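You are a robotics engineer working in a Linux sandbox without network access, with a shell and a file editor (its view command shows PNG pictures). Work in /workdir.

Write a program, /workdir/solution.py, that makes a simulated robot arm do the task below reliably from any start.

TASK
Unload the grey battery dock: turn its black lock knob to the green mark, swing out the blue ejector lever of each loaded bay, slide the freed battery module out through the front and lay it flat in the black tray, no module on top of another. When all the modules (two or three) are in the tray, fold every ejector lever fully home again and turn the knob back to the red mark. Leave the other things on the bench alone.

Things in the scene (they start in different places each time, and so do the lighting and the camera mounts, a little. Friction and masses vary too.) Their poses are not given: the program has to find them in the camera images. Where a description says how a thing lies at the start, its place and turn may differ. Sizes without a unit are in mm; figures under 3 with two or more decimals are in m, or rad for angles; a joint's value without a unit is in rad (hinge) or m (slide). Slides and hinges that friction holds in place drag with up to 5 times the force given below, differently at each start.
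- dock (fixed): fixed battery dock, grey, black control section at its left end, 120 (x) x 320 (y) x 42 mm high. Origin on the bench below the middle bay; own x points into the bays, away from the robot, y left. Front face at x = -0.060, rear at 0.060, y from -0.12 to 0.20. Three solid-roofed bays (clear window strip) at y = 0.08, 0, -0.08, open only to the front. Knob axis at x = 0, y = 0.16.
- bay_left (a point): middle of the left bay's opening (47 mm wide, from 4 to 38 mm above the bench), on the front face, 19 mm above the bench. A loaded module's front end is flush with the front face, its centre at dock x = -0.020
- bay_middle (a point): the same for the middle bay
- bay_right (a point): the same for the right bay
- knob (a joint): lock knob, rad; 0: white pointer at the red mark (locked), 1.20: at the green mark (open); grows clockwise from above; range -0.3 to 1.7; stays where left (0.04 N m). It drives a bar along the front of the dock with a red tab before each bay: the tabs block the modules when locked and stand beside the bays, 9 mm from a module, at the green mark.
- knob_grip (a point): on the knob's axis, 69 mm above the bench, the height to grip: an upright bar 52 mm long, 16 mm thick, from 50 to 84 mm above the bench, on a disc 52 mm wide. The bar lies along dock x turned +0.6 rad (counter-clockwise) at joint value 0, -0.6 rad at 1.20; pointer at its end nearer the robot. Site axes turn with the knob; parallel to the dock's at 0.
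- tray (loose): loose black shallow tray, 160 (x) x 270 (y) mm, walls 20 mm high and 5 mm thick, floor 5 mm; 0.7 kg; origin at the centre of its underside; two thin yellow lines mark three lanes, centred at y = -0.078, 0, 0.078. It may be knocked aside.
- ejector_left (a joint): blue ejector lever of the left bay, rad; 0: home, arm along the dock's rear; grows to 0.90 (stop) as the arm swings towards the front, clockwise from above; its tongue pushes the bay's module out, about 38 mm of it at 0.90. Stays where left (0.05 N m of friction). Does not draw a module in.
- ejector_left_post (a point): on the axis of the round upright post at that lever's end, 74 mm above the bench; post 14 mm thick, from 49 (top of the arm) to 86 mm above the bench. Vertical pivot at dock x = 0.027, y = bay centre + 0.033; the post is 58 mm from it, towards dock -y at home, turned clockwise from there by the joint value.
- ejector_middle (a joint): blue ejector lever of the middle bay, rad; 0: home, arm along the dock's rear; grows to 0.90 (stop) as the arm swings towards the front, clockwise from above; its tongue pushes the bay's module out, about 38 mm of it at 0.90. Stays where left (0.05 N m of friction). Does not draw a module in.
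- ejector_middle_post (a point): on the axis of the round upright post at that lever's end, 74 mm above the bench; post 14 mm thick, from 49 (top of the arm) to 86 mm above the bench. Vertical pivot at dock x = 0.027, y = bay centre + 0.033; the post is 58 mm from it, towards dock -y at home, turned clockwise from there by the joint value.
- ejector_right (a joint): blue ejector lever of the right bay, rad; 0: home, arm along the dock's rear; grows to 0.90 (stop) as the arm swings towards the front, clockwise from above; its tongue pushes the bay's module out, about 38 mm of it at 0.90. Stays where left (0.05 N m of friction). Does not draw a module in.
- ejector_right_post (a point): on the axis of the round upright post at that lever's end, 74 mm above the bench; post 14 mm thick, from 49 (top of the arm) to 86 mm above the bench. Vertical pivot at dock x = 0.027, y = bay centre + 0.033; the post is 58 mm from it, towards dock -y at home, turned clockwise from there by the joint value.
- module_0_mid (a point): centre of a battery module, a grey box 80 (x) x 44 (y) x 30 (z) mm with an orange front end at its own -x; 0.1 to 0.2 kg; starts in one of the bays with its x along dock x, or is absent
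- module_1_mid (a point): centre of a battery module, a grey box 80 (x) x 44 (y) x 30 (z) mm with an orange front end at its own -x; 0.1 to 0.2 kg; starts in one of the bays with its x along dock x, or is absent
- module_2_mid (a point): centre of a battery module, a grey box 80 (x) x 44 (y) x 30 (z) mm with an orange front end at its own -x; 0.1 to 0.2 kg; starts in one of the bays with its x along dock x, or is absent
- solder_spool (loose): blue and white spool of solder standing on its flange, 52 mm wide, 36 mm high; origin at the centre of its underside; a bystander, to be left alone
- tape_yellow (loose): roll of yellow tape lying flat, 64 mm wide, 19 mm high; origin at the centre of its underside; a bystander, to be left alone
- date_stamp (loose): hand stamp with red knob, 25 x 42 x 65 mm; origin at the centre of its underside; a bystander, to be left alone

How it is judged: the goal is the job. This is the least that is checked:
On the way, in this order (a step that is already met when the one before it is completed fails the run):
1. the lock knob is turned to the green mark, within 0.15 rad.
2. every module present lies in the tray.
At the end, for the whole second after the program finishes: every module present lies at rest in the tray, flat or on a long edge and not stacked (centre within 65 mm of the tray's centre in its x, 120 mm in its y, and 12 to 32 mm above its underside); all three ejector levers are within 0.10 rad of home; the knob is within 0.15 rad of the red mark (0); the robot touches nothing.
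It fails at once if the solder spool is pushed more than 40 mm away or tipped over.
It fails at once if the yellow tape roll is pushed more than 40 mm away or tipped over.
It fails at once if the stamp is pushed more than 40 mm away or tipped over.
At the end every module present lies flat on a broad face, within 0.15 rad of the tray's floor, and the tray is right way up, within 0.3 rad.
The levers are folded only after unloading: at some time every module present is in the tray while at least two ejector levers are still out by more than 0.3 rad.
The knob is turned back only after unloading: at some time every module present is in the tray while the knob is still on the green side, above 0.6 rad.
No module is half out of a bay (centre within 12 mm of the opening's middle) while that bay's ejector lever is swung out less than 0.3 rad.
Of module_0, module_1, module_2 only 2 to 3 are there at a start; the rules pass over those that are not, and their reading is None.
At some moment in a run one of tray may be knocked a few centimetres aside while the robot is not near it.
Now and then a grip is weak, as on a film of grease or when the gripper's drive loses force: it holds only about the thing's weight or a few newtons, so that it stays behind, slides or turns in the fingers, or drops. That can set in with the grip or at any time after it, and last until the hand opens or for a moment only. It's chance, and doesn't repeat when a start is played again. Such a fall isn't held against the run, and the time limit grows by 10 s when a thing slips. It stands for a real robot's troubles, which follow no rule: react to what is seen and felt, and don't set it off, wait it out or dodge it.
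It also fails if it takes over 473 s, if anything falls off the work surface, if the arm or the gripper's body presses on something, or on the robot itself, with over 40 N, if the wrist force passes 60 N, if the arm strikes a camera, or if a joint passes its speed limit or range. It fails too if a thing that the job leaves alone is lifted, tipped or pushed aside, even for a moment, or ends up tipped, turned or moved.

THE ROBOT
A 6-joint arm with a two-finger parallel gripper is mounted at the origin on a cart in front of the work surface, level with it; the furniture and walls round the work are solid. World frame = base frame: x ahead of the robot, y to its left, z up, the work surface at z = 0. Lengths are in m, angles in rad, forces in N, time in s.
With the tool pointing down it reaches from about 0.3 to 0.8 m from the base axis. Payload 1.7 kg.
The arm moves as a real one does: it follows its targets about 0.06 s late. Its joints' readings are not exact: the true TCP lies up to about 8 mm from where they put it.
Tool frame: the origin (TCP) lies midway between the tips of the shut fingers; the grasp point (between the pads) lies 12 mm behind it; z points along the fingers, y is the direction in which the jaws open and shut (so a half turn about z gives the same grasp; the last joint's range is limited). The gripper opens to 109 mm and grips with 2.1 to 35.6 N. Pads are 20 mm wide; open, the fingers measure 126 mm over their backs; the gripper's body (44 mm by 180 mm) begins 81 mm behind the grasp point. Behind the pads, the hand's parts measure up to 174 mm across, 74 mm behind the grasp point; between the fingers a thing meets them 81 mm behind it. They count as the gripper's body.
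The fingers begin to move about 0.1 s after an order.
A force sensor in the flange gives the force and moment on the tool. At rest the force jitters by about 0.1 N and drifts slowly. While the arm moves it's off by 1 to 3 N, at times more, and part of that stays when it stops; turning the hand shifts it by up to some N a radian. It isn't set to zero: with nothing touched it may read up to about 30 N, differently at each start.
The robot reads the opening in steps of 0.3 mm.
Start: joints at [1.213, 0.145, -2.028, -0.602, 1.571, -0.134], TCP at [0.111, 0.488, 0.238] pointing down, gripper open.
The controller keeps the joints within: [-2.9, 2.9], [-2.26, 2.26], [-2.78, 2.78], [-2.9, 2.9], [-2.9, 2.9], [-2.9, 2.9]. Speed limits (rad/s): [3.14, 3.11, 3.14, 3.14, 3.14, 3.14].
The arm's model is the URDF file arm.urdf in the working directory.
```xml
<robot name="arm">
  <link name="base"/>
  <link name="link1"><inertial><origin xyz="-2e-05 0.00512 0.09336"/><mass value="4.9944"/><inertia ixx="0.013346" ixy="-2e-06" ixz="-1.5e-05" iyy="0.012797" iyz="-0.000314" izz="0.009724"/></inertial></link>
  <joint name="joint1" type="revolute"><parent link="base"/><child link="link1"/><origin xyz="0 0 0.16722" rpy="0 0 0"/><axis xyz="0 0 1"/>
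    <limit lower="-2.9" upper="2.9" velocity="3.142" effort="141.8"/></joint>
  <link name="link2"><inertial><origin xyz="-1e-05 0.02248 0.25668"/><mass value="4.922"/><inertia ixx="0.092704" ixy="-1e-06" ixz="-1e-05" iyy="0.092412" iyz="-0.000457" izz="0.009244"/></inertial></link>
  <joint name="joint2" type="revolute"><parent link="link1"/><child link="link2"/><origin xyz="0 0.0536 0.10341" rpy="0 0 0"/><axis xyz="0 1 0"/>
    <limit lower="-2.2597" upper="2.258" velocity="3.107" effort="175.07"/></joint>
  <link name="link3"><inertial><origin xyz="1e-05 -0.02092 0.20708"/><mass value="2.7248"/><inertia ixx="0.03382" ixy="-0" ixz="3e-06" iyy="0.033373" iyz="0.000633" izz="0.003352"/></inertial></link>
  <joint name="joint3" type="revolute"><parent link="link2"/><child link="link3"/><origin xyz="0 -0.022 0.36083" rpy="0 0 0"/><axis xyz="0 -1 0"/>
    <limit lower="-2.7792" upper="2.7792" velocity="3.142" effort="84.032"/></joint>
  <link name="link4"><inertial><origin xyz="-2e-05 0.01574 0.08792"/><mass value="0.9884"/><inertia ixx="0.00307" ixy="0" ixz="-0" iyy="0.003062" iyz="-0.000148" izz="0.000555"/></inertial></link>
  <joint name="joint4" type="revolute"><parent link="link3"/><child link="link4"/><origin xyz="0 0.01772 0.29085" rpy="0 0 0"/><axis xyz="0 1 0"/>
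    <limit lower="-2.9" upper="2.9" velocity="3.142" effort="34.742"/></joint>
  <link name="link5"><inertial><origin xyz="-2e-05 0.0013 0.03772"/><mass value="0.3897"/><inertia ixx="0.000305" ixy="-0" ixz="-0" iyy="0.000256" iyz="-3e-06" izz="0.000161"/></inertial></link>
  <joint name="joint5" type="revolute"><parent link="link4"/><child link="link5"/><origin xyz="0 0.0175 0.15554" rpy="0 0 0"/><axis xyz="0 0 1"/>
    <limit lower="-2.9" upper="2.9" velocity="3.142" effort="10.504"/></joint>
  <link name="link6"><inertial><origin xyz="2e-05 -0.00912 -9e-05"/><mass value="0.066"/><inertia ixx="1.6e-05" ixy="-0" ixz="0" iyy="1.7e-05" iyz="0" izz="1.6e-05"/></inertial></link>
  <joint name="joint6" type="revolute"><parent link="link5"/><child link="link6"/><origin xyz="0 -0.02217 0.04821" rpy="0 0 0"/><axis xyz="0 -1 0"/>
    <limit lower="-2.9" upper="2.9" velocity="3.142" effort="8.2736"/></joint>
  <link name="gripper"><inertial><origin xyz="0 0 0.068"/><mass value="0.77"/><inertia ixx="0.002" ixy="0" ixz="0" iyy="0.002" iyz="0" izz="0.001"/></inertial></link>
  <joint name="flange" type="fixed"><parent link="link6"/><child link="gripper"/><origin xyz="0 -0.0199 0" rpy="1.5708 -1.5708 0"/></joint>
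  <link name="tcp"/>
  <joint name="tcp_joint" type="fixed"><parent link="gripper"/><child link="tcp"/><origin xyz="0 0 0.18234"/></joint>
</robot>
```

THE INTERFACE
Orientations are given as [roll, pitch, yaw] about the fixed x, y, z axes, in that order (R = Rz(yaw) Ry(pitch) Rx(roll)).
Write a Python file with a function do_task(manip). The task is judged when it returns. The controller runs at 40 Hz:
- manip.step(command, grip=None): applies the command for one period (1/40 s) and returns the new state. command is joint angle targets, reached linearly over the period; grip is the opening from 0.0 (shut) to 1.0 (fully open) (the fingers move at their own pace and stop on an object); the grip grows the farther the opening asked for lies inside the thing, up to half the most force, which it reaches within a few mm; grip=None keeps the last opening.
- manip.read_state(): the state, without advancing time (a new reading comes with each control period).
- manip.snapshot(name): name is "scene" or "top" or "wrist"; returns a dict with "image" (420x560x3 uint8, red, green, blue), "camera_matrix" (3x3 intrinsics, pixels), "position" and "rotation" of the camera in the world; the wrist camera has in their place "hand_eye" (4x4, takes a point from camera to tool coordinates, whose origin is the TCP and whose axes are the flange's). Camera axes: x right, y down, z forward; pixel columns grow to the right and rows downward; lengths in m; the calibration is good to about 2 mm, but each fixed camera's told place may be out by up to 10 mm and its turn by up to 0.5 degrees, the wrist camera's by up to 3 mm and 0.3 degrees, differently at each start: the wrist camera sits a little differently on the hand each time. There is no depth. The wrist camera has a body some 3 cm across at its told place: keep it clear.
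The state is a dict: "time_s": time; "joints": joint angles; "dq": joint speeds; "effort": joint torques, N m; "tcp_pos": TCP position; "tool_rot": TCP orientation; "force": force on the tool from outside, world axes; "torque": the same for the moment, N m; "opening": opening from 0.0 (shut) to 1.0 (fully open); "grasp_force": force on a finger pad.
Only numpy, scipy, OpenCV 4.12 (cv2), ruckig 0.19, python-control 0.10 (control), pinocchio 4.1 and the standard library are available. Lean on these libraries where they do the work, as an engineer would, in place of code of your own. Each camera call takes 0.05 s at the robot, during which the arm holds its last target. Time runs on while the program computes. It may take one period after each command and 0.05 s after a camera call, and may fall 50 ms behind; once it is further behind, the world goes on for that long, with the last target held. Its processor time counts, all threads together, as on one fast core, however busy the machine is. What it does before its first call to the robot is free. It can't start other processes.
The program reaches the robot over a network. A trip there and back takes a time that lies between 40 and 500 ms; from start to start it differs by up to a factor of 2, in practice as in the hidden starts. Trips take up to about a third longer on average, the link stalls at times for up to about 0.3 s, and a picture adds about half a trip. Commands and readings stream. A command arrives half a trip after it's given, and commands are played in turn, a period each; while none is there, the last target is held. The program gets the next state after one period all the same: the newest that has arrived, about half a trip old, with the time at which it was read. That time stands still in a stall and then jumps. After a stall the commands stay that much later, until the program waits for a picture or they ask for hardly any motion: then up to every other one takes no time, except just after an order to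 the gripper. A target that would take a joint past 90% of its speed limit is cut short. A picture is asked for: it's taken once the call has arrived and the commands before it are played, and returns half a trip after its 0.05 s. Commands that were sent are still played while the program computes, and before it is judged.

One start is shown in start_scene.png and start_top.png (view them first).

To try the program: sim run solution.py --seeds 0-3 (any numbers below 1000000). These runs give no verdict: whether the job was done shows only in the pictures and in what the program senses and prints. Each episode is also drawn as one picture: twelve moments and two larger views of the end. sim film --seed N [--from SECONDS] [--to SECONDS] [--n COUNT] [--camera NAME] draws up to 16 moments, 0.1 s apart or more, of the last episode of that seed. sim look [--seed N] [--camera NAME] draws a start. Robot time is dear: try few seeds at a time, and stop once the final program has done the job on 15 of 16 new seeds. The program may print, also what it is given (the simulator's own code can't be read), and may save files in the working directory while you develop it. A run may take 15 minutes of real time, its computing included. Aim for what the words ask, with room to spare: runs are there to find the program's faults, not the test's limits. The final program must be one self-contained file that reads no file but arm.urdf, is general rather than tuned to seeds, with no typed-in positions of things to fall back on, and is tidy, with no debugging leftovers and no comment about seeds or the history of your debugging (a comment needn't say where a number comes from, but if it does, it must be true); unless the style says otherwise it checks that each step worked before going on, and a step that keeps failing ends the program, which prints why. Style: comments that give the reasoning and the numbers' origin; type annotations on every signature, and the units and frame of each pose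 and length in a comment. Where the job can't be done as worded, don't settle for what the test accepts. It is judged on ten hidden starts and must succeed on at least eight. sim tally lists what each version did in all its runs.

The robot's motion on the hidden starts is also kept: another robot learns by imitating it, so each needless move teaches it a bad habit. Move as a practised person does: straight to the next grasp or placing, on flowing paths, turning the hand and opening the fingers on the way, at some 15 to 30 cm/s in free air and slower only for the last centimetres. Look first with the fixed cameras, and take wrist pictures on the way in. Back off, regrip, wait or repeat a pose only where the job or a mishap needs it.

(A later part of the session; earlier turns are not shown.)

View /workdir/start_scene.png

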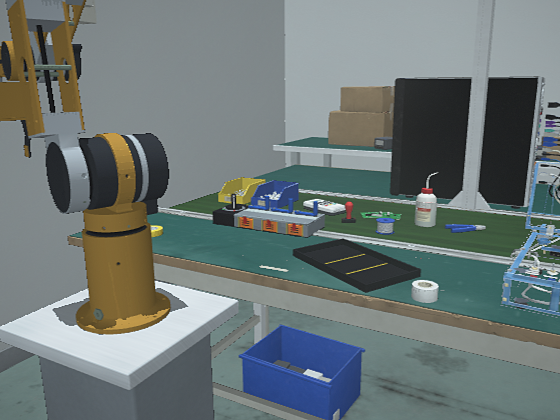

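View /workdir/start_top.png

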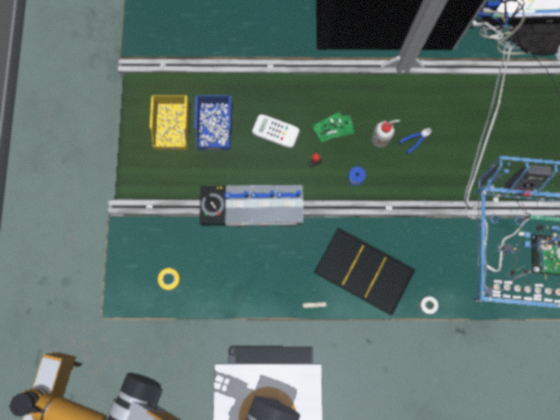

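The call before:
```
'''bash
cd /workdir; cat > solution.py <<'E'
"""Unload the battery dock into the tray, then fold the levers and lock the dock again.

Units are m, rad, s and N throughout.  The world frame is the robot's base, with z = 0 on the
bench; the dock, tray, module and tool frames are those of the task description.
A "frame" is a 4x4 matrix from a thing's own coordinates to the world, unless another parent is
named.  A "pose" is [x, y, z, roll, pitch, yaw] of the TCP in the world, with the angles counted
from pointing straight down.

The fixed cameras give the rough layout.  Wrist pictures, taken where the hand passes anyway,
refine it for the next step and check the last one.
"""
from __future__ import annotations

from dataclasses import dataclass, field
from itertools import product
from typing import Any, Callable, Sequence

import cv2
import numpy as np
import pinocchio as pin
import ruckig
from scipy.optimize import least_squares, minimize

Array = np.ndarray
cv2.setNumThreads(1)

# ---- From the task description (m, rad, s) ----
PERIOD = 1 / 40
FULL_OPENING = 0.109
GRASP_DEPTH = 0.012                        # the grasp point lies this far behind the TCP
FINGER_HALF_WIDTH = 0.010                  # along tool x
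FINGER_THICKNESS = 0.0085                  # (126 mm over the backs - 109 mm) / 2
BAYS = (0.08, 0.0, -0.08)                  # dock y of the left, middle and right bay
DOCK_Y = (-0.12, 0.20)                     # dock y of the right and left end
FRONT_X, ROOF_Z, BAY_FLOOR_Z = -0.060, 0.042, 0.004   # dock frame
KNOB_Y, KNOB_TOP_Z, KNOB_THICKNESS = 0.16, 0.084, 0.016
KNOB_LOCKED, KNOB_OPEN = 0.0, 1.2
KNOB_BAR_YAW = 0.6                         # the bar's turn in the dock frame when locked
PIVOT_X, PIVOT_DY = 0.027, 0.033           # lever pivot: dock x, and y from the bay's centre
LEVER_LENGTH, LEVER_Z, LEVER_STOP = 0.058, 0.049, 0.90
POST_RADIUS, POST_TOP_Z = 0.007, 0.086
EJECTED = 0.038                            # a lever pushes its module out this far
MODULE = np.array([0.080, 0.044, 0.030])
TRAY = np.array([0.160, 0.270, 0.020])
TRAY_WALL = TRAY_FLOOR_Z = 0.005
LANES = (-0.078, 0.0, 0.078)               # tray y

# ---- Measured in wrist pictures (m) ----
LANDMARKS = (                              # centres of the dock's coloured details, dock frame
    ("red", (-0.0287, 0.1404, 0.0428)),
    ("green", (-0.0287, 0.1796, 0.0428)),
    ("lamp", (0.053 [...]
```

            in_tray = (np.abs(within(tray, module)[:2, 3]) < TRAY[:2] / 2).all()
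            module[2, 3] = TRAY_FLOOR_Z * in_tray + np.abs(module[2, :3]) @ MODULE / 2
            return module

        def merit(module: Array) -> float:
            """The score, but nothing can lie inside the dock."""
            return self.score(module) if gap_to_box(apply(module, corners(MODULE)), *dock_box(dock)) > -0.008 else -np.inf

        faces = [frame((0, 0, 0), roll=k * np.pi / 2) for k in range(4)]
        faces += [frame((0, 0, 0), pitch=k * np.pi / 2) for k in (-1, 1)]
        end = np.array([(ORANGE_END_X - MODULE[0] / 2) / 2, 0.0, 0.0])   # middle of the orange end, module frame
        spots = blobs(cv2.morphologyEx((self.orange > 0.5).astype(np.uint8), cv2.MORPH_OPEN, np.ones((3, 3))), 60, 2e4)
        fits = []
        for face in faces:
            # Take each orange spot for the end, and try every heading.
            guesses = []
            for pixel, yaw in product(spots[:6], np.arange(24) * np.pi / 12):
                offset = apply(frame((0, 0, 0), yaw) @ face, end)
                height = np.abs(face[2, :3]) @ MODULE / 2 + offset[2] + 0.008
                guesses.append(np.r_[(self.view.on_plane([pixel], height)[0] - offset)[:2], yaw])
            if guesses:
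                start = max(guesses, key=lambda guess: merit(build(guess, face)))
                place = self.refine(lambda place: build(place, face), start, (0.005, 0.005, 0.12))
                fits.append((merit(build(place, face)), place, face))
        fits.sort(key=lambda fit: -fit[0])
        if not fits or fits[0][0] <= 0:
            return None
        level = build(*fits[0][1:])
        leaning = max((build(self.refine(lambda place: build(place, face), np.r_[place, 0.0, 0.0],
                                         (0.003, 0.003, 0.05, lean, lean)), face)
                       for _, place, face in fits[:2] for lean in (-0.25, 0.25)), key=merit)
        # Two more freedoms always fit a little better, so a lean has to gain more than that.
        module = leaning if merit(leaning) > 1.08 * merit(level) else level
        return module if self.confirms(module, 0.5) else None


# ---------------------------------------------------------------- cameras and calibration

class Eyes:
    """The cameras, and the dock's frame together with the robot's own errors as seen by them.

    A module has 1.5 mm of play in its bay, yet the joint readings put the TCP up to 8 mm out and
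    the wrist camera sits up to 3 mm from its told place.  So all wrist sightings of the dock and
    of the finger pads go into one least-squares fit of the dock's place, the joint offsets and
    the camera's mount.
    """

    # Prior spreads: dock x, y (m) and yaw; offsets of joints 2 to 6 (rad); mount shift (m) and turn (rad).
    SPREAD = np.r_[0.03, 0.03, 0.1, [0.005] * 5, [0.0017] * 3, [0.003] * 3]
    PIXEL_SPREAD = 0.5

    def __init__(self, arm: Arm) -> None:
        self.arm = arm
        self.rough_dock = self.dock = np.eye(4)             # frames: by the top camera; by the fit
        self.errors = np.zeros(len(self.SPREAD))
        self.hand_eye, self.matrix = np.eye(4), np.eye(3)   # as told with the wrist pictures
        # Joint readings (rad) with dock points (m), or None with tool points; then their pixels.
        self.sightings: list[tuple[Array | None, Array, Array]] = []

    def fixed(self, name: str) -> View:
        """A picture from a fixed camera."""
        shot = self.arm.manip.snapshot(name)
        return View(shot["image"], shot["camera_matrix"], frame(shot["position"], *shot["rotation"][::-1]))

    def unpack(self, errors: Array) -> tuple[Array, Array, Array]:
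        """The dock's frame, the joint offsets (rad) and the camera's frame in the tool."""
        dock = self.rough_dock @ frame((errors[0], errors[1], 0.0), errors[2])
        mount = self.hand_eye.copy()
        mount[:3, :3] = pin.exp3(errors[11:14]) @ mount[:3, :3]
        mount[:3, 3] += errors[8:11]
        return dock, np.r_[0.0, errors[3:8]], mount

    def misfit(self, scaled: Array) -> Array:
        """Priors and reprojection errors, each in units of its spread."""
        dock, offsets, mount = self.unpack(scaled * self.SPREAD)
        parts = [scaled]
        for joints, points, pixels in self.sightings:
            if joints is not None:
                points = apply(within(self.arm.tool_frame(joints + offsets), dock), points)
            rays = (points - mount[:3, 3]) @ mount[:3, :3] @ self.matrix.T
            error = rays[:, :2] / rays[:, 2:] - pixels
            if joints is not None:
                # What the offsets do not explain shifts a whole picture by a pixel or two, so a
                # shift common to all its points counts for less than their differences do.
                error -= 0.75 * error.mean(axis=0)
            parts.append(error.ravel() / self.PIXEL_SPREAD)
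        return np.concatenate(parts)

    def calibrate(self, view: View, pads_clear: bool) -> None:
        """Add a wrist picture of the dock to the fit; its pads too if nothing orange is behind them."""
        points, pixels = find_landmarks(view, self.dock)
        if not self.sightings and len(points) < 4:
            raise StepFailed("the wrist camera does not find the dock's marks")
        if len(points) > 1:
            self.sightings.append((np.array(self.arm.state["joints"]), points, pixels))
        if pads_clear:
            self.sightings.append((None, *find_pads(view, self.arm.tool(), self.arm.opening())))
        fit = least_squares(self.misfit, self.errors / self.SPREAD, loss="soft_l1", f_scale=2.0, ftol=1e-4, max_nfev=15)
        self.errors = fit.x * self.SPREAD
        self.dock, self.arm.offsets, mount = self.unpack(self.errors)
        view.camera = self.arm.tool() @ mount

    def wrist(self) -> View:
        """A wrist picture; the hand is to be at rest and clear of everything."""
        arm = self.arm
        shot = arm.manip.snapshot("wrist")
        arm.state = arm.manip.read_state()
        arm.free_force = arm.state["force"]
        self.hand_eye, self.matrix = shot["hand_eye"], shot["camera_matrix"]
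        tool = arm.tool()
        view = View(shot["image"], self.matrix, tool @ self.unpack(self.errors)[2])
        # Tool frame, m: each finger thickens to 24 mm behind its pad; the carriages begin 65 mm back.
        fingers = [[(x, side * (arm.opening() / 2 + y), z) for x in (-0.012, 0.012)
                    for y, z in ((-0.001, 0.002), (0.011, 0.002), (-0.001, -0.07), (0.024, -0.045), (0.024, -0.07))]
                   for side in (-1, 1)]
        view.hand = view.outline(*apply(tool, fingers))
        view.hand[round(view.project(apply(tool, (0.012, 0.0, -0.065)))[1]):] = True
        return view


# ---------------------------------------------------------------- the job

class Job:
    """The steps of the task, each checked and repeated if need be."""

    def __init__(self, manip: Any) -> None:
        self.arm = Arm(manip)
        self.eyes = Eyes(self.arm)
        self.tray = np.eye(4)                   # frame
        self.knob = KNOB_LOCKED                 # joint values (rad) as last seen
        self.levers = dict.fromkeys(BAYS, 0.0)
        self.waiting: list[float] = []          # dock y (m) of the bays not yet begun
        self.stowed: list[Array] = []           # frames of the modules put away, in the tray

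    @property
    def dock(self) -> Array:
        """The dock's frame as best known."""
        return self.eyes.dock

    def run(self) -> None:
        """The whole task."""
        self.survey()
        self.insist("unlocking the dock", self.unlock)
        # The levers go from the knob's end, where the hand is.  The modules go from the tray's end,
        # so that none is carried over another that stands out of its bay.
        approach = [leg for bay in self.waiting for leg in self.lever_stroke(bay, LEVER_STOP)]
        self.waiting.sort(key=lambda bay: abs(bay - within(self.dock, self.tray)[1, 3]))
        while self.waiting:
            self.unload(self.waiting.pop(0), approach)
            approach = []
        self.insist("folding the levers", self.fold_levers)
        self.insist("locking the dock", self.lock)
        print(f"Done: {len(self.stowed)} modules in the tray, levers home, dock locked.")

    def insist(self, what: str, attempt: Callable[[], bool]) -> None:
        """Repeat `attempt` until it reports success."""
        for _ in range(TRIES):
            try:
                if attempt():
                    return
                print(f"{what}: not achieved yet")
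            except Blocked as trouble:
                print(f"{what}: {trouble}")
                self.arm.release(self.arm.opening() + JAW_PLAY)
                self.arm.free_force = self.arm.state["force"]
                self.arm.move(self.rise(LOOK_Z))
        raise StepFailed(f"{what} failed {TRIES} times")

    def rise(self, z: float, blend: float = 0.02) -> Leg:
        """A leg straight up to height `z` (m), unless the hand is higher already."""
        pose = self.arm.pose()
        return Leg(at_height(pose, max(z, pose[2])), blend=blend)

    # ---- the dock

    def survey(self) -> None:
        """Find dock, tray and loaded bays with the fixed cameras, then the dock exactly on the way to the knob."""
        top = self.eyes.fixed("top")
        # The search covers the arm's reach ahead of the base.  A true match scores about 2.
        dock, dock_score = locate(top, DOCK_LOOK, (0.55, 0.0), 0.35, np.arange(-10, 11) * 0.1, 0.006)
        tray, tray_score = locate(top, TRAY_LOOK, (0.55, 0.0), 0.5, np.arange(-16, 16) * 0.1, 0.006)
        if min(dock_score, tray_score) < 1.2:
            raise StepFailed(f"the top camera does not find the {'dock' if dock_score < tray_score else 'tray'}")
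        self.eyes.rough_dock = self.eyes.dock = dock
        self.waiting = loaded_bays(self.eyes.fixed("scene"), dock)
        if len(self.waiting) < 2:
            raise StepFailed("fewer than two modules are seen in the dock")
        # From just short of the knob, its marks and two lever hubs are in view beyond the fingers.
        self.arm.move(Leg(pose_in(dock, -0.06, 0.11, 0.14, 0.2), opening=0.06))
        view = self.eyes.wrist()
        self.eyes.calibrate(view, pads_clear=True)
        self.knob = knob_angle(view, self.dock)
        # The top camera is out by about the same shift at the tray as at the dock.
        self.tray = frame(self.dock[:3, 3] - dock[:3, 3]) @ tray

    def inspect_dock(self, *approach: Leg) -> None:
        """Pass on to above the left lever, ready to push, and read the knob and all the levers."""
        self.arm.move(*approach, Leg(pose_in(self.dock, -0.025, 0.07, 0.14, PUSH_YAW), opening=0.0))
        view = self.eyes.wrist()
        self.eyes.calibrate(view, pads_clear=False)
        self.knob = knob_angle(view, self.dock)
        self.levers = {bay: lever_angle(view, self.dock, bay) for bay in BAYS}

    def turn_knob(self, goal: float) -> None:
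        """Grip the knob's bar, turn it to the joint value `goal` (rad) and let go."""
        # At this TCP height (m) the pads are on the bar and the tips 10 mm above its disc.
        start, end = (pose_in(self.dock, 0.0, KNOB_Y, 0.060, KNOB_BAR_YAW - angle) for angle in (self.knob, goal))
        opening = KNOB_THICKNESS + JAW_PLAY + 0.004
        self.arm.move(Leg(at_height(start, ABOVE_DOCK_Z), blend=0.015, opening=opening), Leg(start, CAREFUL))
        if abs(self.arm.grip() - KNOB_THICKNESS) < 0.005:
            self.arm.move(Leg(end, speed=1.2 * TURN_RADIUS))   # 1.2 rad/s
        self.arm.release(opening)

    def unlock(self) -> bool:
        """Turn the knob to the green mark; whether it is seen there (to half the 0.15 rad allowed)."""
        self.turn_knob(KNOB_OPEN)
        self.inspect_dock(self.rise(LOOK_Z))
        return abs(self.knob - KNOB_OPEN) < 0.075

    def lock(self) -> bool:
        """Turn the knob to the red mark; whether it is seen there, between the fingers as they rise."""
        self.turn_knob(KNOB_LOCKED)
        self.arm.move(self.rise(0.125))
        view = self.eyes.wrist()
        self.eyes.calibrate(view, pads_clear=False)
        self.knob = knob_angle(view, self.dock)
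        return abs(self.knob - KNOB_LOCKED) < 0.075

    def lever_stroke(self, bay: float, goal: float) -> list[Leg]:
        """Legs that swing the lever at dock y `bay` to `goal` (rad) with the side of the shut fingers.

        A push leaves the post free to find its own arc.  The fingers run along the chord, 3 mm
        outside it, so the post wanders 3 mm each way on their 17 mm wide face.
        """
        start = self.levers[bay]
        behind = np.sign(goal - start) * np.array([np.cos(PUSH_YAW), np.sin(PUSH_YAW)])
        outward = 0.003 * np.array([np.sin(PUSH_YAW), -np.cos(PUSH_YAW)])
        push_z = POST_TOP_Z - 0.020   # the tips pass 17 mm above the levers' arms

        def beside(angle: float, gap: float, z: float) -> Array:
            """World pose at height `z` (m) with the fingers `gap` m behind the post at `angle` (rad)."""
            x, y = post_position(bay, angle) + outward + behind * (POST_RADIUS + FINGER_HALF_WIDTH + gap)
            return pose_in(self.dock, x, y, z, PUSH_YAW)

        # Outwards, end 1 mm short of the stop, as the arm is stiff (about 16 N/mm); home is home.
        short = 0.001 if goal > start else 0.0
        return [Leg(beside(start, 0.008, ABOVE_DOCK_Z), blend=0.01, opening=0.0),
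                Leg(beside(start, 0.008, push_z), 1.5 * CAREFUL, blend=0.006),
                Leg(beside(goal, short, push_z), PUSHING),
                Leg(beside(goal, 0.007, ABOVE_DOCK_Z), blend=0.012)]

    def fold_levers(self) -> bool:
        """Push home the levers that are out, ending at the knob's end; whether all are seen home."""
        home = 0.06   # rad: twice what a picture may be out by, well inside the 0.10 allowed
        self.inspect_dock(*(leg for bay in BAYS[::-1] if self.levers[bay] > home for leg in self.lever_stroke(bay, 0.0)))
        return max(self.levers.values()) <= home

    # ---- the modules

    def others(self) -> list[Array]:
        """Frames of all modules but the one being moved."""
        return ([module_in_bay(self.dock, bay, EJECTED) for bay in self.waiting]
                + [self.tray @ module for module in self.stowed])

    def finder(self, view: View) -> ModuleFinder:
        """A finder for the module being moved, blind to the dock's roof and to the other modules."""
        box, size = dock_box(self.dock)
        roof = apply(box, corners(size)[1::2])
        return ModuleFinder(view, view.outline(roof, *(apply(module, corners(MODULE + 0.008)) for module in self.others())))

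    def unload(self, bay: float, approach: list[Leg]) -> None:
        """Take the module of the bay at dock y `bay` to the tray; `approach` are legs to run first."""
        module: Array | None = None   # its frame as last seen; None until the lever has freed it

        def attempt() -> bool:
            """One go from wherever the module is now; whether it is then seen lying well in the tray."""
            nonlocal module
            if module is None:
                legs, approach[:] = approach[:], []
                module = self.find_ejected(bay, legs)
                if module is None:
                    approach[:] = self.lever_stroke(bay, LEVER_STOP)
                    return False
            module = self.transfer(module, bay)
            return self.lies_well(module)

        self.insist(f"unloading the bay at dock y = {bay:+.2f}", attempt)
        self.stowed.append(within(self.tray, module))

    def find_ejected(self, bay: float, approach: Sequence[Leg]) -> Array | None:
        """Look from above the bay at dock y `bay`: the frame of its module, if that stands out far enough to grip."""
        self.arm.move(*approach, Leg(pose_in(self.dock, FRONT_X - 0.012, bay, LOOK_Z), opening=MODULE[1] + JAW_PLAY))
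        view = self.eyes.wrist()
        self.eyes.calibrate(view, pads_clear=False)
        self.levers[bay] = lever_angle(view, self.dock, bay)
        finder = self.finder(view)
        module = finder.in_bay(self.dock, bay, 0.06)
        ready = self.levers[bay] > LEVER_STOP - 0.15 and finder.confirms(module, 0.5)
        return module if ready else None

    def in_its_bay(self, module: Array, bay: float) -> bool:
        """Whether a module in the frame `module` still reaches into the bay at dock y `bay`."""
        local = within(self.dock, module)
        return bool(local[0, 0] > 0.98 and abs(local[1, 3] - bay) < 0.01 and local[0, 3] + MODULE[0] / 2 > LOCK_BAR_X - 0.004)

    def transfer(self, module: Array, bay: float) -> Array:
        """Pick up the module in the frame `module` and lay it in the tray; returns its frame as seen afterwards."""
        grasp, width, departure = self.bay_grasp(module, bay) if self.in_its_bay(module, bay) else self.free_grasp(module)
        try:
            self.arm.move(Leg(at_height(grasp, max(grasp[2] + 0.05, module[2, 3] + 0.06)), blend=0.03, opening=width + JAW_PLAY),
                          Leg(grasp, CAREFUL))
            if abs(self.arm.grip() - width) > 0.004:
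                self.arm.release(width + JAW_PLAY)
                return self.search(module[:2, 3], bay)
            # The jaws centre the module and square it up to themselves.
            held = within(self.arm.tool(), module)
            axis = held[:3, np.argmax(np.abs(held[1, :3]))]
            held[:3, :3] = pin.Quaternion.FromTwoVectors(axis, np.sign(axis[1]) * np.eye(3)[1]).matrix() @ held[:3, :3]
            held[1, 3] = 0.0
            lost_at = self.arm.move(*departure, *self.carry(departure[-1].pose, held), holding=width)
            if lost_at is not None:
                print("The module slipped out of the fingers.")
                return self.search((lost_at @ held)[:2, 3], bay)
            return self.lay_down(held, width, bay)
        except Blocked as trouble:
            print(f"Letting go of the module: {trouble}.")
            self.arm.release(width + JAW_PLAY)
            return self.search(self.arm.pose()[:2], bay)

    def bay_grasp(self, module: Array, bay: float) -> tuple[Array, float, list[Leg]]:
        """For a module standing out of its bay: the grasp pose, the width gripped (m), the legs that draw and lift it."""
        centre = within(self.dock, module)[0, 3]
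        # As near its centre as the lock bar allows, with 4 mm to spare; pads level with its sides.
        x = min(centre, LOCK_BAR_X - FINGER_HALF_WIDTH - 0.004)
        z = BAY_FLOOR_Z + MODULE[2] / 2 - GRASP_DEPTH + 0.001
        drawn = pose_in(self.dock, min(DRAWN_X, x - 0.01), bay, z)
        return (pose_in(self.dock, x, bay, z), MODULE[1],
                [Leg(drawn, CAREFUL, blend=0.004), Leg(at_height(drawn, CARRY_Z), blend=0.03)])

    def free_grasp(self, module: Array) -> tuple[Array, float, list[Leg]]:
        """For a fallen module: the upright grasp pose with most room, the width gripped (m), the leg that lifts it."""
        obstacles = [dock_box(self.dock), *tray_walls(self.tray), *((other, MODULE) for other in self.others())]
        upright = int(np.argmax(np.abs(module[2, :3])))
        options = []
        # Never across its thickness: turning about the jaws' axis must be able to lay it flat.
        for across in {0, 1} - {upright}:
            along = 3 - across - upright
            yaw = nearest_turn(np.arctan2(module[1, across], module[0, across]) - np.pi / 2, yaw_of(self.dock))
            jaw = (MODULE[across] + JAW_PLAY) / 2
            # Tool frame, m: the open fingers' tips, with the gap that they sweep in shutting, and their thicker upper part.
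            fingers = [(x, side * y, z) for x in (-FINGER_HALF_WIDTH, 0.0, FINGER_HALF_WIDTH) for side in (-1, 1)
                       for y, z in ((jaw - 0.005, 0.0), (jaw, 0.0), (jaw + 0.004, 0.0), (jaw + FINGER_THICKNESS, 0.0),
                                    (jaw + FINGER_THICKNESS, -0.012), (jaw + 0.012, -0.028), (jaw + 0.02, -0.045))]
            slack = max(MODULE[along] / 2 - 0.014, 0.0)
            for share, depth in product((0.0, -0.5, 0.5, -1.0, 1.0), (0.026, 0.018, 0.011)):
                # `depth`: how far (m) the tips reach below the module's top.
                middle = module[:3, 3] + share * slack * module[:3, along]
                pose = np.r_[middle[:2], max(middle[2] + MODULE[upright] / 2 - depth, 0.008), 0.0, 0.0, yaw]
                room = min(gap_to_box(apply(tool_at(pose), fingers), box, size) for box, size in obstacles)
                # Up to 4 mm, room comes first; then a deep, central grip across the width.
                merit = min(room, 0.004) + 0.1 * depth - 0.001 * abs(share) - 0.03 * MODULE[across]
                options.append((merit, room, pose, MODULE[across]))
        _, room, pose, width = max(options, key=lambda option: option[0])
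        if room < -0.003:
            raise StepFailed("a fallen module lies where the fingers cannot get at it")
        return pose, width, [Leg(at_height(pose, max(CARRY_Z, pose[2] + 0.045)), blend=0.02)]

    def free_lanes(self, modules: Sequence[Array]) -> list[float]:
        """Tray y (m) of the lanes that `modules` (frames in the tray) leave wide enough for the open fingers."""
        need = (MODULE[1] + JAW_PLAY) / 2 + FINGER_THICKNESS + 0.005
        spans = [apply(module, corners(MODULE))[:, 1] for module in modules]
        return [lane for lane in LANES if all(span.min() > lane + need or span.max() < lane - need for span in spans)]

    def choose_lane(self) -> float:
        """Tray y (m) of the next lane: of those nearest the dock that will be needed, the farthest."""
        lanes = sorted(self.free_lanes(self.stowed),
                       key=lambda lane: np.linalg.norm(apply(self.tray, (0, lane, 0)) - apply(self.dock, (DRAWN_X, 0, 0))))
        if not lanes:
            raise StepFailed("no lane of the tray is free")
        return lanes[:len(self.waiting) + 1][-1]

    def laying_pose(self, held: Array, lane: float, yaw: float, swing: float, lean: float) -> tuple[Array, Array]:
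        """World pose that sets down a module held as `held` (frame in the tool), and the frame it then lies in.

        `swing` (rad) is the hand's pitch at which the module would be flat, `lean` the pitch used.
        If they differ, the module is stood on the edge about which it will fall flat in the lane.
        """
        lying = tool_at(np.r_[0, 0, 0, 0, swing, yaw]) @ held
        lying[:3, 3] = apply(self.tray, (0.0, lane, TRAY_FLOOR_Z + MODULE[2] / 2))
        leaning = apply(tool_at(np.r_[0, 0, 0, 0, lean, yaw]) @ held, corners(MODULE))
        lowest = int(np.argmin(leaning[:, 2]))
        position = apply(lying, corners(MODULE))[lowest] - leaning[lowest]
        return np.r_[position + (0.0, 0.0, 0.001), 0.0, lean, yaw], lying   # let go 1 mm up

    def laying_yaw(self, held: Array) -> float:
        """The hand's yaw (rad) that puts a module held as `held` (frame in the tool) along the lanes."""
        by_its_ends = abs(held[1, 0]) > 0.5
        return nearest_turn(yaw_of(self.tray) + by_its_ends * np.pi / 2, yaw_of(self.dock))

    def carry(self, start: Array, held: Array) -> list[Leg]:
        """Legs from the world pose `start` to above the next lane, for a module held as `held` (frame in the tool)."""
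        above = np.r_[0.0, 0.0, start[2], 0.0, 0.0, self.laying_yaw(held)]
        above[:2] = (apply(self.tray, (0.0, self.choose_lane(), 0.0)) - apply(tool_at(above), held[:3, 3]))[:2]
        # Where the straight way would cut across the dock's corner, swing round it.
        first, last = apply(np.linalg.inv(self.dock), [start[:3], above[:3]])
        for end in (DOCK_Y[0] - 0.04, DOCK_Y[1] + 0.04):
            if (first[1] - end) * (last[1] - end) < 0:
                share = (end - first[1]) / (last[1] - first[1])
                if first[0] + share * (last[0] - first[0]) > DRAWN_X + 0.005:
                    corner = np.r_[apply(self.dock, (DRAWN_X, end, start[2])), (start + share * (above - start))[3:]]
                    return [Leg(corner, blend=0.06), Leg(above)]
        return [Leg(above)]

    def track_tray(self, view: View) -> bool:
        """Update the tray, which may have been knocked, and the modules in it; whether the picture shows it."""
        yaws = yaw_of(self.tray) + np.arange(-6, 7) * 0.07
        tray, score = locate(view, TRAY_LOOK, self.tray[:2, 3], 0.09, yaws, 0.004)
        if score < 0.9:   # one lane line and one rim score about this much
            return False
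        self.tray = tray
        if self.stowed:
            finder = ModuleFinder(view, np.zeros_like(view.hand))
            for index, module in enumerate(self.stowed):
                seen = finder.near(tray @ module)
                if seen is not None:
                    self.stowed[index] = within(tray, seen)
        return True

    def lay_down(self, held: Array, width: float, bay: float) -> Array:
        """From above the tray, lay down the module gripped as `held` by `width` m; returns its frame as seen afterwards."""
        view = self.eyes.wrist()
        if not self.track_tray(view):
            self.arm.move(self.rise(0.2))
            view = self.eyes.wrist()
            if not self.track_tray(view):
                raise StepFailed("the tray is no longer where it was, nor near there")
        if self.arm.opening() < width - 0.008:
            print("The module slipped out of the fingers.")
            return self.search((self.arm.tool() @ held)[:2, 3], bay)
        seen = ModuleFinder(view, view.outline(*(apply(other, corners(MODULE)) for other in self.others()))
                            ).in_hand(self.arm.tool(), held)
        if seen is not held:
            print("The module has shifted in the fingers.")
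        pose, lying = self.plan_laying(held if seen is None else seen)
        if seen is None:
            pose[2] += 0.03   # it cannot be made out, so leave room in case it hangs down
        above = at_height(pose, self.arm.pose()[2])
        # A small correction is made on the way down; a big one first, clear of the other modules.
        shift = self.arm.pose() - above
        legs = [Leg(above, blend=0.015)] if max(np.linalg.norm(shift[:2]), 0.1 * np.abs(shift[3:]).max()) > 0.012 else []
        self.arm.move(*legs, Leg(at_height(pose, pose[2] + 0.01), 1.5 * CAREFUL, blend=0.006), Leg(pose, LANDING))
        self.arm.release(width + JAW_PLAY)
        if abs(pose[4]) > 0.05:
            self.arm.move(self.rise(pose[2] + 0.06, 0.03), Leg(np.r_[lying[:2, 3], LOOK_Z, 0.0, 0.0, pose[5]]))
        else:
            self.arm.move(self.rise(LOOK_Z))
        view = self.eyes.wrist()
        self.track_tray(view)
        finder = self.finder(view)
        found = finder.near(lying) if lying[2, 2] > 0 else None
        if found is None:
            found = finder.fallen(self.dock, self.tray)
        return self.search(lying[:2, 3], bay) if found is None else found

    def plan_laying(self, held: Array) -> tuple[Array, Array]:
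        """The cheapest `laying_pose` for a module held as `held` (frame in the tool), leaning the hand if it is askew."""
        lane, yaw = self.choose_lane(), self.laying_yaw(held)
        swing = nearest_turn(np.arctan2(held[0, 2], held[2, 2]), 0.0)
        # Let go on an edge, it falls flat if its centre is on that side of the edge; keep 0.2 rad in hand.
        span = MODULE[1] if abs(held[1, 0]) > 0.5 else MODULE[0]
        steepest = np.arctan2(span, MODULE[2]) - 0.2
        options = []
        # Leaning up to 0.85 rad keeps the gripper's body above the modules in the other lanes.
        for turn, flat_at, limit in product((0.0, -np.pi, np.pi), (swing, swing - np.sign(swing) * np.pi), (0.85, 0.45)):
            lean = float(np.clip(flat_at, -limit, limit)) if abs(flat_at) > 0.02 else 0.0
            if abs(flat_at - lean) < steepest:
                options.append((abs(turn) + 2 * abs(flat_at - lean), (yaw + turn, flat_at, lean)))
        for _, option in sorted(options):
            pose, lying = self.laying_pose(held, lane, *option)
            if self.arm.can_lean_to(pose):
                return pose, lying
        raise StepFailed("the arm cannot lay the module flat from the way it is held")

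    def search(self, spot: Array, bay: float) -> Array:
        """Frame of the module of the bay at dock y `bay`, which was last known near the world x, y `spot` (m)."""
        # First where it was lost, then more widely, along the way from its bay to the tray.
        places = [(spot, 0.15), (spot, 0.26), (self.tray[:2, 3], 0.26), (apply(self.dock, (DRAWN_X, bay, 0.0))[:2], 0.26)]
        for place, z in places:
            module = self.look_for(place, z, bay)
            if module is not None and (z > 0.2 or np.linalg.norm(module[:2, 3] - place) > 0.07):
                module = self.look_for(module[:2, 3], 0.13, bay)   # too far off to grip by
            if module is not None:
                return module
        raise StepFailed("a fallen module cannot be found")

    def look_for(self, place: Array, z: float, bay: float) -> Array | None:
        """Look at the world x, y `place` (m) from TCP height `z` (m): the frame of the module of the bay at `bay`, if seen."""
        yaw = yaw_of(self.dock)
        # The clear part of the picture lies ahead of the fingers, which are opened out of the way.
        pose = pose_in(frame((place[0], place[1], 0.0), yaw), -0.035, 0.0, z)
        self.arm.move(self.rise(LOOK_Z, 0.03), Leg(pose, opening=FULL_OPENING))
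        view = self.eyes.wrist()
        self.track_tray(view)
        finder = self.finder(view)
        fallen, in_bay = finder.fallen(self.dock, self.tray), finder.in_bay(self.dock, bay, MODULE[0] + 0.01)
        if finder.confirms(in_bay, 0.6) and (fallen is None or finder.score(in_bay) > 0.9 * finder.score(fallen)):
            return in_bay
        return fallen

    def lies_well(self, module: Array) -> bool:
        """Whether a module in the frame `module` lies flat on the tray's floor and leaves lanes for the rest."""
        local = within(self.tray, module)
        # One that seems to touch a wall or another module might in truth be resting on it.
        inside = (np.abs(apply(local, corners(MODULE))[:, :2]) < TRAY[:2] / 2 - TRAY_WALL - 0.001).all()
        apart = all(gap_to_box(apply(local, SKIN), other, MODULE) > 0.001 for other in self.stowed)
        room = len(self.free_lanes([*self.stowed, local])) >= len(self.waiting)
        return bool(tilt_of(module) < 0.1 and inside and apart and room)


def do_task(manip: Any) -> None:
    """Entry point."""
    try:
        Job(manip).run()
    except (StepFailed, Blocked) as failure:
        print(f"Stopped: {failure}.")
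E
cat > dev/replay.py <<'E'
import sys,time,pickle,io,contextlib; sys.path.insert(0,'/workdir')
from solution import *
np.set_printoptions(suppress=True,linewidth=170)
class M:
    def read_state(s): return s.d['state']
    def snapshot(s,n): return s.d
def load(k,dockviews=(2,3,4)):
    p,l=pickle.load(open(f'/workdir/data/r_{k}.pkl','rb'))[:2]
    m=M(); m.d=p[0]; j=Job(m); e=j.eyes; top=e.fixed('top')
    D,s1=locate(top, DOCK_LOOK, (0.55, 0), 0.35, np.arange(-10,11)*.1, 0.006)
    T,s2=locate(top, TRAY_LOOK, (0.55, 0.0), 0.5, np.arange(-16, 16) * 0.1, 0.006)
    e.rough_dock=e.dock=D
    for i in dockviews: m.d=p[i]; e.calibrate(e.wrist(),i==2)
    j.tray=frame(e.dock[:3,3]-D[:3,3])@T
    def view(i): m.d=p[i]; return e.wrist() if p[i]['name']=='wrist' else e.fixed('')
    return p,l,j,view,(s1,s2)
def draw(v,mods,im=None):
    im=v.image[...,::-1].copy() if im is None else im
    for m in mods:
        if m is None: continue
        u=v.project(apply(m,corners(MODULE)))
        for a in range(8):
            for b in (1,2,4):
                if not a&b: cv2.line(im,tuple((u[a]*8).astype(int)),tuple((u[a|b]*8).astype(int)),(255,0,255) if (a|b)<4 else (255,255,0),1,cv2.LINE_AA,3)
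    return im
def sheet(w,n=3,f='/workdir/data/m.png'):
    while len(w)%n: w.append(w[0]*0)
    cv2.imwrite(f,np.vstack([np.hstack(w[i:i+n]) for i in range(0,len(w),n)]))
E
cat > dev/t3.py <<'E'
from replay import *
w=[]
for k,bay,pre,hand,post,fall in (('306845',0,7,8,9,13),('301674',0,7,8,9,13),('291453',0,4,5,6,None),('291453',-.08,7,8,9,None)):
    p,l,j,view,sc=load(k); print(k,sc,loaded_bays(view(1),j.eyes.rough_dock),[round(lever_angle(view(i),j.dock,b),3) for i in (3,13,14) for b in BAYS])
    v=view(pre); f=j.finder(v); t=time.time(); m=f.in_bay(j.dock,bay,.06); print(' bay',within(j.dock,m)[0,3],f.confirms(m,.5),f.confirms(m,.8),time.time()-t)
    v=view(hand); t=time.time(); T0=j.tray; print(' tray',locate(v,TRAY_LOOK,j.tray[:2,3],.09,yaw_of(j.tray)+np.arange(-6,7)*.07,.004)[1],time.time()-t); j.track_tray(v); print(within(T0,j.tray)[:2,3].round(4),yaw_of(within(T0,j.tray)))
    held=within(tool_at(np.array([-.08,0,.007,0,0,0])),frame((-.058,0,.019)))
    f=ModuleFinder(v,np.zeros_like(v.hand)); f0=f.refine
    f.refine=lambda *a:(lambda r:(print('  ref',r.round(4)),r)[1])(f0(*a))
    t=time.time(); s=f.in_hand(j.arm.tool(),held); print(' hand',s is held,time.time()-t,[f.confirms(j.arm.tool()@held,x) for x in (.5,.7,.8)])
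    im=draw(v,[j.arm.tool()@s]); im[v.hand]//=2; w.append(im)
    v=view(post); T0=j.tray; j.track_tray(v); print(' post',within(T0,j.tray)[:2,3].round(4)); f=j.finder(v); t=time.time(); m=f.fallen(j.dock,j.tray); print(' fallen',time.time()-t,within(j.tray,m)[:3,3].round(4),tilt_of(m),j.lies_well(m)); w.append(draw(v,[m])); t=time.time(); print(f.near(m@frame((.005,.003,0),.05)) is not None,time.time()-t,[f.confirms(m,x) for x in (.65,.75,.85)])
    if fall:
        v=view(fall); f=j.finder(v); m=f.fallen(j.dock,j.tray); print(m[:3,3],tilt_of(m)); w.append(draw(v,[m]))
    else: w.append(cv2.merge([(v.colour(n)*255).astype(np.uint8) for n in ('grey','yellow','orange')]))
sheet(w)
E
python3 dev/t3.py
```

View /workdir/data/m.png

```text
306845 (2.2582528591156006, 2.053370475769043) [0.08, 0.0] [0.005, 0.01, 0.015, 0.033, 0.038, 0.038, 0.033, 0.038, 0.043]
 bay -0.05900000000000005 True True 0.005985260009765625
 tray 1.335159420967102 0.05525660514831543
[0.0013 0.    ] 0.01750000000000002
  ref [0.0012 0.0006 0.0157]
  ref [0.0012 0.0004 0.0068]
 hand True 0.0238802433013916 [True, True, False]
 post [-0.0014 -0.0013]
 fallen 0.12823963165283203 [0.0041 0.0015 0.02  ] 0.0 True
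True 0.00661921501159668 [True, True, True]
[0.47086652 0.0244864  0.015     ] 0.0
301674 (2.2685985565185547, 1.927578330039978) [0.08, 0.0] [-0.005, 0.008, 0.005, 0.008, 0.025, 0.008, 0.035, 0.058, 0.06]
 bay -0.05899999999999994 True False 0.005396127700805664
 tray 1.38031005859375 0.0494379997253418
[ 0.     -0.0013] -1.0672787708465717e-17
  ref [ 0.0042 -0.0026  0.0986]
  ref [ 0.0042 -0.0027  0.0965]
 hand False 0.021129608154296875 [True, True, True]
 post [-0.0013  0.0013]
 fallen 0.17185378074645996 [ 0.0051 -0.0006  0.02  ] 0.0 True
True 0.007011890411376953 [True, True, True]
[0.46855766 0.01255413 0.015     ] 0.0
291453 (2.27595853805542, 1.9298396110534668) [0.0, -0.08] [0.005, 0.003, 0.02, 0.038, 0.045, 0.04, 0.025, 0.03, 0.03]
 bay -0.05800000000000005 True True 0.006253242492675781
 tray 1.415325403213501 0.05901074409484863
[0.0013 0.0014] 0.01749999999999998
  ref [ 0.0007 -0.0015 -0.0013]
  ref [ 0.0008 -0.0017  0.0045]
 hand True 0.0262451171875 [True, True, True]
 post [0.     0.0013]
 fallen 0.15705275535583496 [ 0.0049 -0.0834  0.02  ] 0.0 True
True 0.00901031494140625 [True, True, True]
291453 (2.27595853805542, 1.9298396110534668) [0.0, -0.08] [0.005, 0.003, 0.02, 0.038, 0.045, 0.04, 0.025, 0.03, 0.03]
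 bay -0.05800000000000005 True True 0.006629228591918945
 tray 1.4150276184082031 0.06108999252319336
[0.0013 0.0016] 0.01749999999999998
  ref [ 0.0006  0.0024 -0.0475]
  ref [ 0.0009  0.0027 -0.0291]
 hand True 0.022639036178588867 [True, True, True]
 post [0.     0.0013]
 fallen 0.2267773151397705 [ 0.0054 -0.0832  0.02  ] 0.0 True
True 0.0077822208404541016 [True, True, True]
```

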